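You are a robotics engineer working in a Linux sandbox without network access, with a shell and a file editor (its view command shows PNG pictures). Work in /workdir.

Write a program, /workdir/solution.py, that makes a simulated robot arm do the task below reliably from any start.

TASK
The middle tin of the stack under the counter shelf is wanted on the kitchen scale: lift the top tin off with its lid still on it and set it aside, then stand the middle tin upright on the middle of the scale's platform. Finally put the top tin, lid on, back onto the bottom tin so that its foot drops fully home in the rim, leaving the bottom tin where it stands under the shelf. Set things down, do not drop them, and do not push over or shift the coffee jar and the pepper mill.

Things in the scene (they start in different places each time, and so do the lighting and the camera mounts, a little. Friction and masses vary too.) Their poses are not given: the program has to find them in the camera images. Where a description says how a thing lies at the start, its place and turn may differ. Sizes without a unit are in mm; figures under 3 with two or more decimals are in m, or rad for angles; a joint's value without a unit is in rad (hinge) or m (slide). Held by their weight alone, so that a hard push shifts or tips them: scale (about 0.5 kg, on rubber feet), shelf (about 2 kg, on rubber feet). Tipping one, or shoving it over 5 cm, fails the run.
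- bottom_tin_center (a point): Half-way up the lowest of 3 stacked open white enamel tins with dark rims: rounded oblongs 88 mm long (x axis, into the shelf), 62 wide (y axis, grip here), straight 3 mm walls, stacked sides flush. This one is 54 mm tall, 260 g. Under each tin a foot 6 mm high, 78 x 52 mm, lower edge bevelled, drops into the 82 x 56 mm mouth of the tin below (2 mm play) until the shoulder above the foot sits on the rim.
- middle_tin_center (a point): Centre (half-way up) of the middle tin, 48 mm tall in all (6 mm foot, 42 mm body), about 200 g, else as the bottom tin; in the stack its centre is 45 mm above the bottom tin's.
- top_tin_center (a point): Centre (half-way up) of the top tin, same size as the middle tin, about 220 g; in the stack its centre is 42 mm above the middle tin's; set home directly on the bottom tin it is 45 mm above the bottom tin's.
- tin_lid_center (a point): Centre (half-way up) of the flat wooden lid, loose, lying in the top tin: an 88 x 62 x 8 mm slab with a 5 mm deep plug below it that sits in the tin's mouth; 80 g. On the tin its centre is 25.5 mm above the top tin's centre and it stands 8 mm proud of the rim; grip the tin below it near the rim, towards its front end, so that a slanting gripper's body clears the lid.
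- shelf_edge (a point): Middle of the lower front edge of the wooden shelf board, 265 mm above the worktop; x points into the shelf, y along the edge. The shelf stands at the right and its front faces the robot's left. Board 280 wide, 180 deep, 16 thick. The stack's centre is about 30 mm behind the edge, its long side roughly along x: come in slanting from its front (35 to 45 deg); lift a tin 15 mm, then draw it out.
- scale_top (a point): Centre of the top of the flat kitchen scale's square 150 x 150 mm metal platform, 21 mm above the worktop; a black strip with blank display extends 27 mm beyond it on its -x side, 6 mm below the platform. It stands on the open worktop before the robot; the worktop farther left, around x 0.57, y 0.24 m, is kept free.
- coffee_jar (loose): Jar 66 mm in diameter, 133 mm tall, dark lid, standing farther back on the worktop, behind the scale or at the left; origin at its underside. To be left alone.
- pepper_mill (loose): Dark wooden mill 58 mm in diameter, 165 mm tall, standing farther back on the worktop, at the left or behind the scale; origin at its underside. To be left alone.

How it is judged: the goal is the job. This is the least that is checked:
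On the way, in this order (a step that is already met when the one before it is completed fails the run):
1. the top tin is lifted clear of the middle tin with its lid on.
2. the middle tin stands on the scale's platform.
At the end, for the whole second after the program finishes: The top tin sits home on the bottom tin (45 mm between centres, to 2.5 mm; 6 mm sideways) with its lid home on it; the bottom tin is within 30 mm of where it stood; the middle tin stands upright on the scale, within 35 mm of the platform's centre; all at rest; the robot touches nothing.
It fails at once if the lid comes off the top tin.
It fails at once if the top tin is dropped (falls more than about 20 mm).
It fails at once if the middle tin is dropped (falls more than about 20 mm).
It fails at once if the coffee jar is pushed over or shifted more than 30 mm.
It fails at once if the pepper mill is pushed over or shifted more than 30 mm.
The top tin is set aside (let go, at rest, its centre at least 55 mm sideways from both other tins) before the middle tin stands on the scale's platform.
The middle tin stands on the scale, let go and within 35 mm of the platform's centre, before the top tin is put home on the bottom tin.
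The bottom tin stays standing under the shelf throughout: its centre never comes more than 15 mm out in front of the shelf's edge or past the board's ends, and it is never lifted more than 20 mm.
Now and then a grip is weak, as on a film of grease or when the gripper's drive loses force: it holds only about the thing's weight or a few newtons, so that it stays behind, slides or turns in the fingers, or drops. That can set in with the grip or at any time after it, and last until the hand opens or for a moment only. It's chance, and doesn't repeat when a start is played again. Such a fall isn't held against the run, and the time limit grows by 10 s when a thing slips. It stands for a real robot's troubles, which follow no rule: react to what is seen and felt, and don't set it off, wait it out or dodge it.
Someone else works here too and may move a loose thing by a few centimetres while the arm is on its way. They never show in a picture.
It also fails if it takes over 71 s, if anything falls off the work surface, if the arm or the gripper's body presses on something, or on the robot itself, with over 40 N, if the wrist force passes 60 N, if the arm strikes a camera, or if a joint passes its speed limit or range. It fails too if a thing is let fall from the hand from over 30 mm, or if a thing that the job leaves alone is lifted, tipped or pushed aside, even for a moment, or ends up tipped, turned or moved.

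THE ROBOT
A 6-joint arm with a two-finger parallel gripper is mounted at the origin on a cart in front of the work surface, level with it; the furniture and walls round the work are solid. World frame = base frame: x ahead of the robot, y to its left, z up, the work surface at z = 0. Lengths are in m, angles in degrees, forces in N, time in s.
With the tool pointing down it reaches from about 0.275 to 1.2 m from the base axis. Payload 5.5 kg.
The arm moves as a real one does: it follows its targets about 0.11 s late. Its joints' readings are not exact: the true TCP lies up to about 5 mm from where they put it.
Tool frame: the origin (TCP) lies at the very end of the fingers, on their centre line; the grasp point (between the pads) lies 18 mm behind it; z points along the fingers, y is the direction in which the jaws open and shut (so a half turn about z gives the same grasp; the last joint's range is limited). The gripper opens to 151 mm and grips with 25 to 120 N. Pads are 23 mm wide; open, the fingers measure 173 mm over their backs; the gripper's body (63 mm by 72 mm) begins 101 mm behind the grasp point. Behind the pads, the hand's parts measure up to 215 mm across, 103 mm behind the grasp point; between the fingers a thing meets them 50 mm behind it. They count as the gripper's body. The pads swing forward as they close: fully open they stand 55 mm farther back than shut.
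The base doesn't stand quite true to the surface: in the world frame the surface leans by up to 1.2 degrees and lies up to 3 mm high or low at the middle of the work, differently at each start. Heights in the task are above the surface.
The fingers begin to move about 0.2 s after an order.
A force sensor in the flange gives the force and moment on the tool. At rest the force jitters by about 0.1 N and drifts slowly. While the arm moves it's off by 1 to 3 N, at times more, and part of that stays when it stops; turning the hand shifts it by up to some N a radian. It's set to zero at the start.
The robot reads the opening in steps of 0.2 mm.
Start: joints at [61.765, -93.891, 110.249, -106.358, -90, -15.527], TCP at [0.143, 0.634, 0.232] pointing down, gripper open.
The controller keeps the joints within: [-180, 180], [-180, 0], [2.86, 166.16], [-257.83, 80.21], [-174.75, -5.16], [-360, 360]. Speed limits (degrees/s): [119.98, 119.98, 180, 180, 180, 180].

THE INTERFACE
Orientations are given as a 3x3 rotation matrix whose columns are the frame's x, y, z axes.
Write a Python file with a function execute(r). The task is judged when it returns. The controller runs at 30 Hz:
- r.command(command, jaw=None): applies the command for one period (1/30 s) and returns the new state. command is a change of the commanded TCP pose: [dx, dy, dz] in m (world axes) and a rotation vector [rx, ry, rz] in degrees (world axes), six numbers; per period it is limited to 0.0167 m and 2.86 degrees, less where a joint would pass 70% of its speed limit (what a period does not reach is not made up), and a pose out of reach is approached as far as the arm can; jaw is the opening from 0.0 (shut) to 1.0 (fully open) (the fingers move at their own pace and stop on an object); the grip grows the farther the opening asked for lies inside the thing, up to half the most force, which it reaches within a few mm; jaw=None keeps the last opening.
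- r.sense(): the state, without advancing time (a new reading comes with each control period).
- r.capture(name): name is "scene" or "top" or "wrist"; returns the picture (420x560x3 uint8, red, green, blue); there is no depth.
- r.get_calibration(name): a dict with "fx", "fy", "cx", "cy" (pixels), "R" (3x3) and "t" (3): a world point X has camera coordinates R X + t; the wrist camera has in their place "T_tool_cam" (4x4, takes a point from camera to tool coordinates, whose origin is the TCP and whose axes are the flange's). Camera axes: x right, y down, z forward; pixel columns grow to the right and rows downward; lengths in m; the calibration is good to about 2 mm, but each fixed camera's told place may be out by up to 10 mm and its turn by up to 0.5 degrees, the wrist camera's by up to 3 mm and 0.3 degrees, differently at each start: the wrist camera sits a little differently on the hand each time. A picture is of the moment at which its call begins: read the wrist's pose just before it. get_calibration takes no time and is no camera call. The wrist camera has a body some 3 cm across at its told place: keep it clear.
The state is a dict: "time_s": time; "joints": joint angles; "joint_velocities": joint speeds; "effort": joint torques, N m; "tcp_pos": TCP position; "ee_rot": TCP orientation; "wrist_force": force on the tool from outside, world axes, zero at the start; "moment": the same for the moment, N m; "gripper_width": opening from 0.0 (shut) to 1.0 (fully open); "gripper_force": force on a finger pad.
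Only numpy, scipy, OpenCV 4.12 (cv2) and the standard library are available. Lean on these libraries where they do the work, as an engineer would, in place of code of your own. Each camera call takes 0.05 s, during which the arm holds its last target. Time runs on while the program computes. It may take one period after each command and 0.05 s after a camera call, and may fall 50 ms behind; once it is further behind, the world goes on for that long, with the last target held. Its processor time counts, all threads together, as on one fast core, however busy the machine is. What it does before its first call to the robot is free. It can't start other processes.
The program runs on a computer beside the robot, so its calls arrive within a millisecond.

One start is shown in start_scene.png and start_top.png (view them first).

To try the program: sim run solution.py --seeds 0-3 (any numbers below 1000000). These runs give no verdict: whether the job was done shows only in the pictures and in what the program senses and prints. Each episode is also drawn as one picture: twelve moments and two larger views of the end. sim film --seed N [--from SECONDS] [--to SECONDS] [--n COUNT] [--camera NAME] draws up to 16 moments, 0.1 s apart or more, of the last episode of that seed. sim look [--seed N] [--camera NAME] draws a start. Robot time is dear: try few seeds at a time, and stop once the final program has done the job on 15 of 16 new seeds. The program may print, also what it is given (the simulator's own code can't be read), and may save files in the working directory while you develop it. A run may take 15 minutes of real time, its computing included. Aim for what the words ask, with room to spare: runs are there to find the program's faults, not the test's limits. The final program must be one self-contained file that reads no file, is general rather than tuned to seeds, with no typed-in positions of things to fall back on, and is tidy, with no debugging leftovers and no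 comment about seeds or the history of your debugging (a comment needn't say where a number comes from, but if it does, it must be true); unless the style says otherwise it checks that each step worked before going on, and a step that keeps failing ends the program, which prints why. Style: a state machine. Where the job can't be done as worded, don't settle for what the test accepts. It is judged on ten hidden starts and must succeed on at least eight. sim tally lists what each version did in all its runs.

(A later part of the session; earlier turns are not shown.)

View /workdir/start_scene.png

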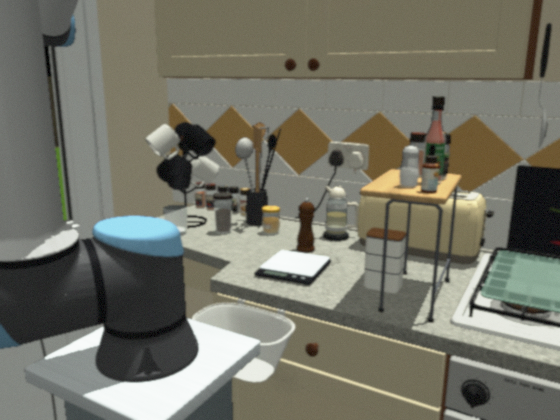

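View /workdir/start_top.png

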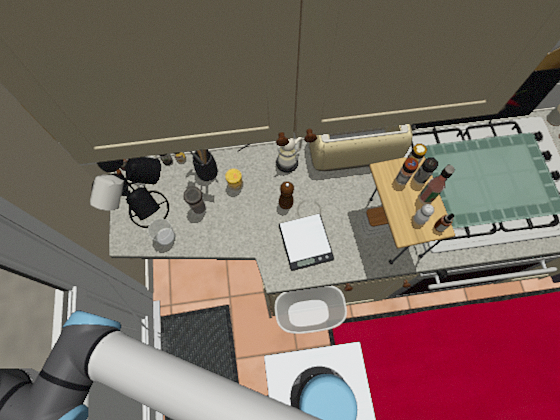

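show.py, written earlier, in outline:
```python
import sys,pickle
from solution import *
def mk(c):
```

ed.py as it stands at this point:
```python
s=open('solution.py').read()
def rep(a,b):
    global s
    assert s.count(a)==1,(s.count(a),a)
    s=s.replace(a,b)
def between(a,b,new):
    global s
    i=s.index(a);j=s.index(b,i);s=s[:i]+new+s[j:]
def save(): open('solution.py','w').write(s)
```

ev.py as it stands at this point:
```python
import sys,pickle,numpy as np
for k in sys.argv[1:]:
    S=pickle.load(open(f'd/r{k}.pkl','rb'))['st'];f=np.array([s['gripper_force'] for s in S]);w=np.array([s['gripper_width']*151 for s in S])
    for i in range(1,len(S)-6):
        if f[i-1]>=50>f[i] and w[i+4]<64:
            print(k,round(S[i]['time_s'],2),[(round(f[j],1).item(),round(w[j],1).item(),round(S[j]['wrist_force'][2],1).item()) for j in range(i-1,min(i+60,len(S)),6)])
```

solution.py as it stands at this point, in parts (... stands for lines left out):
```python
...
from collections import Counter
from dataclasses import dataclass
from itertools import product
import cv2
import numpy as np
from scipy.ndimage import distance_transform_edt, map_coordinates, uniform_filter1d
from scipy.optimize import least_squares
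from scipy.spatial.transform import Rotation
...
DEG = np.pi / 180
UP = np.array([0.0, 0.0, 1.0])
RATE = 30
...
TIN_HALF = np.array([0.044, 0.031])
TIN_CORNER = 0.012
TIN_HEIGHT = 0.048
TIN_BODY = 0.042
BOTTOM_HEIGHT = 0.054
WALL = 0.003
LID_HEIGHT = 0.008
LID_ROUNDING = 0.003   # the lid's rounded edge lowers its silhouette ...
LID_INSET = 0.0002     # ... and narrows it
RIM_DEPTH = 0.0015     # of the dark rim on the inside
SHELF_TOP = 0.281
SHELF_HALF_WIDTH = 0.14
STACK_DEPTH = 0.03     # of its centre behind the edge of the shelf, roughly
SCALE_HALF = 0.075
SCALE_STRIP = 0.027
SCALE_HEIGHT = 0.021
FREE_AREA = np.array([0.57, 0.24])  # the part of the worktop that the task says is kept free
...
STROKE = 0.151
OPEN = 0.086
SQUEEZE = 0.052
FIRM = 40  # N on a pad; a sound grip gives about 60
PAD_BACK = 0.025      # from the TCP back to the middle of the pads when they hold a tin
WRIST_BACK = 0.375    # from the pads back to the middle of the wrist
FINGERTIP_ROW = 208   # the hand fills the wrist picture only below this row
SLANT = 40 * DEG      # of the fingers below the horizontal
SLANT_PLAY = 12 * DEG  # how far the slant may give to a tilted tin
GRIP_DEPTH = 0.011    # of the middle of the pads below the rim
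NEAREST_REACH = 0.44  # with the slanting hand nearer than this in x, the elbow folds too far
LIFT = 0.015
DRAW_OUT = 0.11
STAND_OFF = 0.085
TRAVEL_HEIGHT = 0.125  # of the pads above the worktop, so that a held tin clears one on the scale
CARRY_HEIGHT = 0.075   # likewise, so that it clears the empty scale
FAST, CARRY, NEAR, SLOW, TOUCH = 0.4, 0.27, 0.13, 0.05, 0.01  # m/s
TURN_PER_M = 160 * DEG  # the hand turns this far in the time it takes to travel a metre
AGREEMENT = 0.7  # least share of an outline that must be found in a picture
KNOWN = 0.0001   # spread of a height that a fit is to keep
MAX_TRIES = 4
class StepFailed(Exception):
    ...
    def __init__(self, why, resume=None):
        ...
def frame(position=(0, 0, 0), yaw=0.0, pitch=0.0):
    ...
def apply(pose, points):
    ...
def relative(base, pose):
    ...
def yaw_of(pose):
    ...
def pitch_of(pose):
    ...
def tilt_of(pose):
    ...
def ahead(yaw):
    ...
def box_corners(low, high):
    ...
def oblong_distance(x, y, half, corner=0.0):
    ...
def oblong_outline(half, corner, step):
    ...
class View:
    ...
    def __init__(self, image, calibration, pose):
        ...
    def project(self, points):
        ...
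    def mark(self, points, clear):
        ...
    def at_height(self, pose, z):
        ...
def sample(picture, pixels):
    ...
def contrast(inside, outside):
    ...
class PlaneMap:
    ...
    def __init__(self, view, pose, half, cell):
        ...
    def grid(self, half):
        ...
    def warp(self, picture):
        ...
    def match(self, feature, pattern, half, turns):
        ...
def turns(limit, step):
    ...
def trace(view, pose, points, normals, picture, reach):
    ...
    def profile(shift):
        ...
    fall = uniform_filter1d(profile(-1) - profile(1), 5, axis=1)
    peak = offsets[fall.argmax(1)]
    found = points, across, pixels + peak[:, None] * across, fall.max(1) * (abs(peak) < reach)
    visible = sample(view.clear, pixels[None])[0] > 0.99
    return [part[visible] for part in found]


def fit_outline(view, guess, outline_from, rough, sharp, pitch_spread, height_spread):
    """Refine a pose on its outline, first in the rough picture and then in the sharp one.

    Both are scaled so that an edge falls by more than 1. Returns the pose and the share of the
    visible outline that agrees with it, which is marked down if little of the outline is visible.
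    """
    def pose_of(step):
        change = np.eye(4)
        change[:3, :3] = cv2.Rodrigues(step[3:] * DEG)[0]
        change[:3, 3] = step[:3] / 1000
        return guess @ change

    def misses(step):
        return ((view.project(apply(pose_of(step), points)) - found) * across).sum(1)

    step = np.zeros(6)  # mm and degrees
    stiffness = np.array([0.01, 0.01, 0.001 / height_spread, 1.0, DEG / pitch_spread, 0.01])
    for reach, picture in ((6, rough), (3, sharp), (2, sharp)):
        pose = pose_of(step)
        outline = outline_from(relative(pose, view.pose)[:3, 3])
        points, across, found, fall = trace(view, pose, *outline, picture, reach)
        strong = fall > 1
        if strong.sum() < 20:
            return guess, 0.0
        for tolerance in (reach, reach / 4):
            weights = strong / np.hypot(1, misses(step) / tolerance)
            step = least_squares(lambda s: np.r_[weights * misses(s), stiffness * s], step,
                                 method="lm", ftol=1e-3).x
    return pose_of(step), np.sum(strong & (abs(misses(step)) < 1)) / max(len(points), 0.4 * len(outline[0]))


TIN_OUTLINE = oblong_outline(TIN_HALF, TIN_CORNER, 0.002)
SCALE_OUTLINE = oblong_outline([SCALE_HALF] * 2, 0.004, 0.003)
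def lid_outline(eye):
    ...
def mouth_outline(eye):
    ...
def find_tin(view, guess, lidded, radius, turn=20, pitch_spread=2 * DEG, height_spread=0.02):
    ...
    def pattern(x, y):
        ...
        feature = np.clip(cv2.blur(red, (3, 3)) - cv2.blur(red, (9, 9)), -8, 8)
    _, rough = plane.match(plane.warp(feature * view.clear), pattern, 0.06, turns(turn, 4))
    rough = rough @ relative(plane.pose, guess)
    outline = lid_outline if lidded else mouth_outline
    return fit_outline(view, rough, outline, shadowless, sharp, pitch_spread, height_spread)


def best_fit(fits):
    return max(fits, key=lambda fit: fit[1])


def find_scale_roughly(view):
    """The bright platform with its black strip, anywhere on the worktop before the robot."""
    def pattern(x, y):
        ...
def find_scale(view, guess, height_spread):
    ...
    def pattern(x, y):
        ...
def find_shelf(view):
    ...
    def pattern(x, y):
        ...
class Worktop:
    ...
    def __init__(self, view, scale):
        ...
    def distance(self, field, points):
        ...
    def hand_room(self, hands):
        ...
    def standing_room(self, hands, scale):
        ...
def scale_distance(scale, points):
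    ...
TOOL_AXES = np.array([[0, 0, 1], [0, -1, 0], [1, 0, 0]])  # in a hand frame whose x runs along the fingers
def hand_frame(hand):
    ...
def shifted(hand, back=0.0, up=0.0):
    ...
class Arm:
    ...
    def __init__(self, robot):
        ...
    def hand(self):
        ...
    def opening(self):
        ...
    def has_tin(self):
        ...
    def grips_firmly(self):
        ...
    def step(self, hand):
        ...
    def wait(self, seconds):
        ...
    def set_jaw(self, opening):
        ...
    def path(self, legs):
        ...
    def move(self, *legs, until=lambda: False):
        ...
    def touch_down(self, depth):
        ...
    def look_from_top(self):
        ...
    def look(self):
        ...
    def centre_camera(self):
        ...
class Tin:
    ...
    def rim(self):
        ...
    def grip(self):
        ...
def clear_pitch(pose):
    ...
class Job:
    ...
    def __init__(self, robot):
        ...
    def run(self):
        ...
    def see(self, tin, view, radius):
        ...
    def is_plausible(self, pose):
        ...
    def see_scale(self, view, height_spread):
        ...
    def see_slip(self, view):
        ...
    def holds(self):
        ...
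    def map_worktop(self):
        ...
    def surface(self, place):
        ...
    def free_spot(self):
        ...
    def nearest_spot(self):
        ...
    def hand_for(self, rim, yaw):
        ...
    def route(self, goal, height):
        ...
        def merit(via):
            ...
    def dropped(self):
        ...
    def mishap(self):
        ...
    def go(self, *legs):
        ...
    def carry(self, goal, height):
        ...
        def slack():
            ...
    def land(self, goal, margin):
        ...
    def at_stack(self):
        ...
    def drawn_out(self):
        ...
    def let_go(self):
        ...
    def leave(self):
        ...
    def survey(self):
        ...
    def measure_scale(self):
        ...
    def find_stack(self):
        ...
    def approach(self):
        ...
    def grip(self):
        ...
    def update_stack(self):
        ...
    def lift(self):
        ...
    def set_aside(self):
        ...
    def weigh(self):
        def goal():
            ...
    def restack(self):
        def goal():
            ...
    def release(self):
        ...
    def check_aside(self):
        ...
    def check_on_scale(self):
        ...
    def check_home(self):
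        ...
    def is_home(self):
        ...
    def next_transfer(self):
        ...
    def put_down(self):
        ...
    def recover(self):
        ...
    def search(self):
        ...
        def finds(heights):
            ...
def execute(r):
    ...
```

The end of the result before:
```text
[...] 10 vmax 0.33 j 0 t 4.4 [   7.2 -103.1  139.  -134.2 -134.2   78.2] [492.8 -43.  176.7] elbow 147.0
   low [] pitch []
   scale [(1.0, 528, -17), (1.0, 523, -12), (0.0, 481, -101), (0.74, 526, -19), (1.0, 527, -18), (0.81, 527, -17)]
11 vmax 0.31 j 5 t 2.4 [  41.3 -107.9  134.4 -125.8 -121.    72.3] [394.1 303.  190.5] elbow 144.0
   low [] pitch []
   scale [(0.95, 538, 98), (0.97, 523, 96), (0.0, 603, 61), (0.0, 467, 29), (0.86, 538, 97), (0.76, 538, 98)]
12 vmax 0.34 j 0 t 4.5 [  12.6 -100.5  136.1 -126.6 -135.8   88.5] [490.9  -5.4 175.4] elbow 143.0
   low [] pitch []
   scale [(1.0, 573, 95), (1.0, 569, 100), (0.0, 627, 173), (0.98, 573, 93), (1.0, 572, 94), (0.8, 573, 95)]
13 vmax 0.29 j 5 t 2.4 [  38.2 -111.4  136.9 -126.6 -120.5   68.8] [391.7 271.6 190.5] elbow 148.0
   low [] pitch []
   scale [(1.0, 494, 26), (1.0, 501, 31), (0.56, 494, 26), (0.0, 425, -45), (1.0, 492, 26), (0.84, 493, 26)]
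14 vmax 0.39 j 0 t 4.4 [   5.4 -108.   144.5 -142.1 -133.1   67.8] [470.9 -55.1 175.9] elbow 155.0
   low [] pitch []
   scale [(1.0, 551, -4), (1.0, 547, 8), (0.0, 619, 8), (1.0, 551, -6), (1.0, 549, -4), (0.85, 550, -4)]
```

```bash
cd /workdir; python3 show.py 9 15 18; python3 show.py 9 21 23;python3 show.py 9 35 70; python3 - <<'E'
from show import *
C=pickle.load(open('d/r9.pkl','rb'))['calls']
ids=[n for n,c in enumerate(C) if c[1]>36.5 and c[5][1] is True]
ids=[ids[1],ids[2],ids[3],ids[6],ids[-2],ids[-1]]
z=lambda a:cv2.resize(np.clip(a[...,::-1]*1.6,0,255).astype('u1'),None,fx=5,fy=5,interpolation=cv2.INTER_CUBIC)
I=[z(C[i][2][220:330,215:335]) for i in ids[:5]]+[z(C[ids[5]][2][155:265,215:335])]
print([C[i][1] for i in ids]);cv2.imwrite('m.png',np.vstack([np.hstack(I[:3]),np.hstack(I[3:])]))
E
```

View /workdir/m.png

```text
12 17.1 find_tin True 0.98 [579.7 240.1  49.1] [-34.9  -0.7  -0.4] rel [ 6.1 -0.1 11.4] [-5.9 -2.3 -0.6] 64 61.1
14 21.8 find_tin False 1.00 [ 505.8 -267.   100.6] [-69.   -0.5  -0.7] rel [ 84.7  -0.4 -39.2] [-7.4  0.6 -0.8] 0 86.1
25 35.3 find_tin True 0.96 [580.  240.4  48.6] [-34.8  -0.7  -0.1] rel [ 90.5   0.  -38. ] [-6.5 -1.7 -0.6] 0 86.1
26 36.8 find_tin True 1.00 [578.8 240.5  48.8] [-35.   -0.2  -0.4] rel [ 4.  -0.5 12.2] [-6.5 -1.6 -0.6] 0 86.1
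27 37.4 find_tin True 0.98 [579.5 240.8  49.1] [-34.8  -0.   -0.4] rel [ 4.3 -0.1 12.2] [-6.8 -1.5  3. ] 64 61.1
28 38.2 find_tin True 0.99 [579.4 240.6  49. ] [-34.8  -0.1   0. ] rel [ 4.6 -0.1  9.7] [-6.  -1.6 -3.9] 67 60.9
29 39.0 find_tin True 0.98 [579.3 240.7  61. ] [-34.9  -0.1   0. ] rel [ 4.6 -0.   9.8] [-6.2 -1.6 -4.6] 67 60.9
30 41.7 find_tin True 0.98 [ 458.6 -145.8  139.3] [-69.1   0.1  -0.1] rel [ 4.3 -0.1 10.5] [-7.2  0.5 -4.4] 67 60.9
31 41.7 find_tin False 1.00 [ 505.9 -268.9   58. ] [-68.7  -0.   -0.2] rel [136.3  -0.1 -70.8] [-7.2  0.5 -4.4] 67 60.9
32 43.5 find_tin True 0.97 [ 505.8 -269.2  113.4] [-68.6   0.1  -0.2] rel [ 4.7 -0.2  9.6] [-7.2  0.4 -4.2] 67 60.9
33 45.0 find_tin True 0.99 [ 506.2 -269.4  104.5] [-68.8  -0.1  -0.4] rel [ 4.6 -0.1  9.8] [-7.   0.4 -0.2] 68 60.9
34 48.3 find_tin True 0.98 [ 458.9 -149.9  139.4] [-68.7   0.2  -0.2] rel [ 4.2 -0.1 10.6] [-7.   0.  -4.3] 67 60.9
35 48.3 find_tin False 1.00 [ 505.9 -268.8   58. ] [-68.7  -0.   -0.2] rel [132.1   0.  -70.8] [-7.   0.  -4.3] 67 60.9
36 50.1 find_tin True 0.99 [ 506.5 -270.9  113.3] [-68.7   0.1   0. ] rel [ 4.6 -0.2  9.6] [-7.4  0.3 -4.1] 67 60.9
37 51.5 find_tin True 0.98 [ 506.8 -271.1  104.6] [-68.8  -0.   -0.3] rel [ 4.5 -0.1  9.8] [-7.9  1.1 -0.6] 68 60.9
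38 54.8 find_tin True 0.98 [ 457.3 -146.2  139.2] [-68.5   0.1  -0.2] rel [ 4.4 -0.2 10.4] [-7.1 -0.1 -4.4] 67 60.9
39 54.8 find_tin False 1.00 [ 505.8 -269.    58. ] [-68.2  -0.   -0.2] rel [136.4  -0.2 -70.8] [-7.1 -0.1 -4.4] 67 60.9
40 56.6 find_tin True 0.99 [ 504.9 -267.4  113.6] [-68.2   0.2  -0.3] rel [ 4.6 -0.2  9.8] [-7.5  0.2 -4.5] 67 60.9
41 58.4 find_tin True 0.98 [ 505.3 -267.6  101.9] [-68.3  -0.1  -0.2] rel [ 4.5 -0.2  9.9] [-6.9  0.1 -1. ] 67 60.9
42 58.4 find_tin True 0.98 [ 505.3 -267.6  101.8] [-68.3  -0.   -0.3] rel [ 4.5 -0.2  9.8] [-6.9  0.1 -1. ] 67 60.9
43 60.4 find_tin True 0.99 [ 505.8 -268.4  100.1] [-68.1  -1.    0. ] rel [ 90.4  -0.  -51.9] [-7.1 -0.2 -0.6] 0 86.1
[37.4167, 38.1667, 39.0167, 44.9667, 58.3667, 60.4]
```

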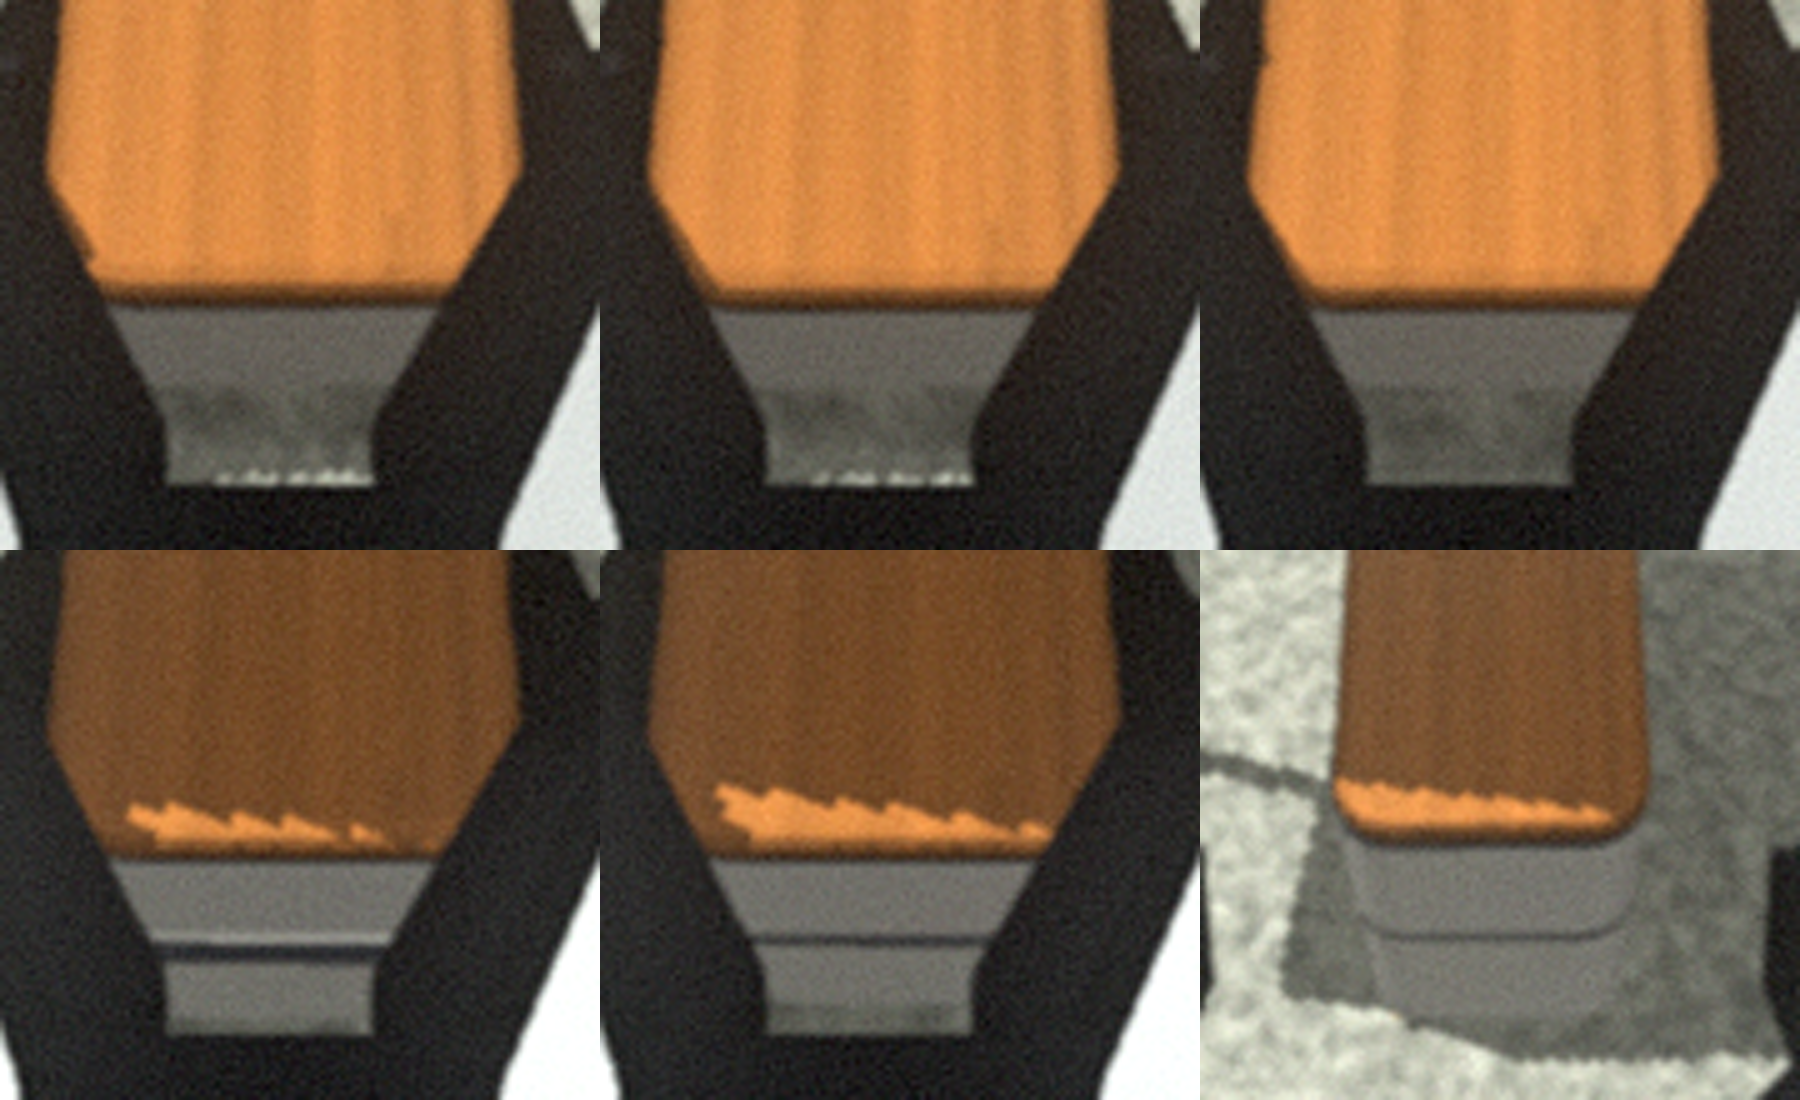

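```bash
cd /workdir; python3 - <<'E'
from ed import *
rep('def best_fit(','''def front_offset(view, pose):
    """How far along its length a tin lies from `pose`, by the lower edge of the rim on its front."""
    y, shift = np.meshgrid(np.linspace(-0.006, 0.006, 13), np.linspace(-0.004, 0.004, 41), indexing="ij")
    points = apply(pose, np.stack([shift - TIN_HALF[0], y, np.full_like(y, -WALL)], -1))
    profile = sample(view.image[..., 2].astype(np.float32), view.project(points)).mean(0)
    return shift[0, uniform_filter1d(np.gradient(profile), 7).argmin()]


def best_fit(''')
save()
E
python3 - <<'E'
from show import *
I=[]
for k in range(1,15):
    C=[c for c in pickle.load(open(f'd/r{k}.pkl','rb'))['calls'] if c[0]=='find_tin' and not(len(c[5])>3 and c[5][2]==.03)]
    for n,c in enumerate(C):
        if 'height_spread' in c[6]:
            b=c[7][0];o=[]
            for d in C[n+1:n+3]:
                v=mk(d);t=d[5][0];o+=[front_offset(v,t),front_offset(v,b),(t[:3,3]-b[:3,3])@b[:3,0]+front_offset(v,t)-front_offset(v,b)]
            print(k,np.array(o)*1e3);I.append(cv2.resize(C[n+1][2][260:325,240:300,::-1],None,fx=4,fy=4,interpolation=cv2.INTER_CUBIC))
cv2.imwrite('m.png',np.vstack([np.hstack(I[:8]),np.hstack(I[8:16])]))
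E
```

View /workdir/m.png

```text
1 [1.  0.6 0.2 1.2 0.2 1. ]
2 [ 0.8  2.  -1.3  0.6  4.  -3.4]
3 [-0.6  1.2 -2.  -0.6 -0.4 -0.3]
4 [ 0.8  1.  -0.4  0.8  0.4  0.3]
5 [ 0.2  1.4 -1.3  0.6  0.4  0.3]
6 [ 0.8  0.6 -0.   1.   0.4  0.6]
7 [ 0.4  1.2 -0.9  0.6  0.6  0. ]
8 [ 0.2  0.4 -0.3  0.2 -0.2  0.5]
9 [ 0.4 -1.2  1.4  0.6 -1.2  1.8]
9 [ 0.6 -1.2  3.6  0.6 -0.8  3.3]
9 [ 0.6 -1.2 -0.4  0.6 -1.6  0.2]
10 [0.6 0.4 0.  0.8 0.  0.8]
11 [ 0.   0.2 -0.3  0.  -0.4  0.4]
12 [-0.4  0.2 -0.7  0.   0.   0. ]
13 [ 0.   0.8 -0.9  0.2  0.2  0. ]
14 [-0.6 -1.   0.2  0.  -1.2  1.2]
```

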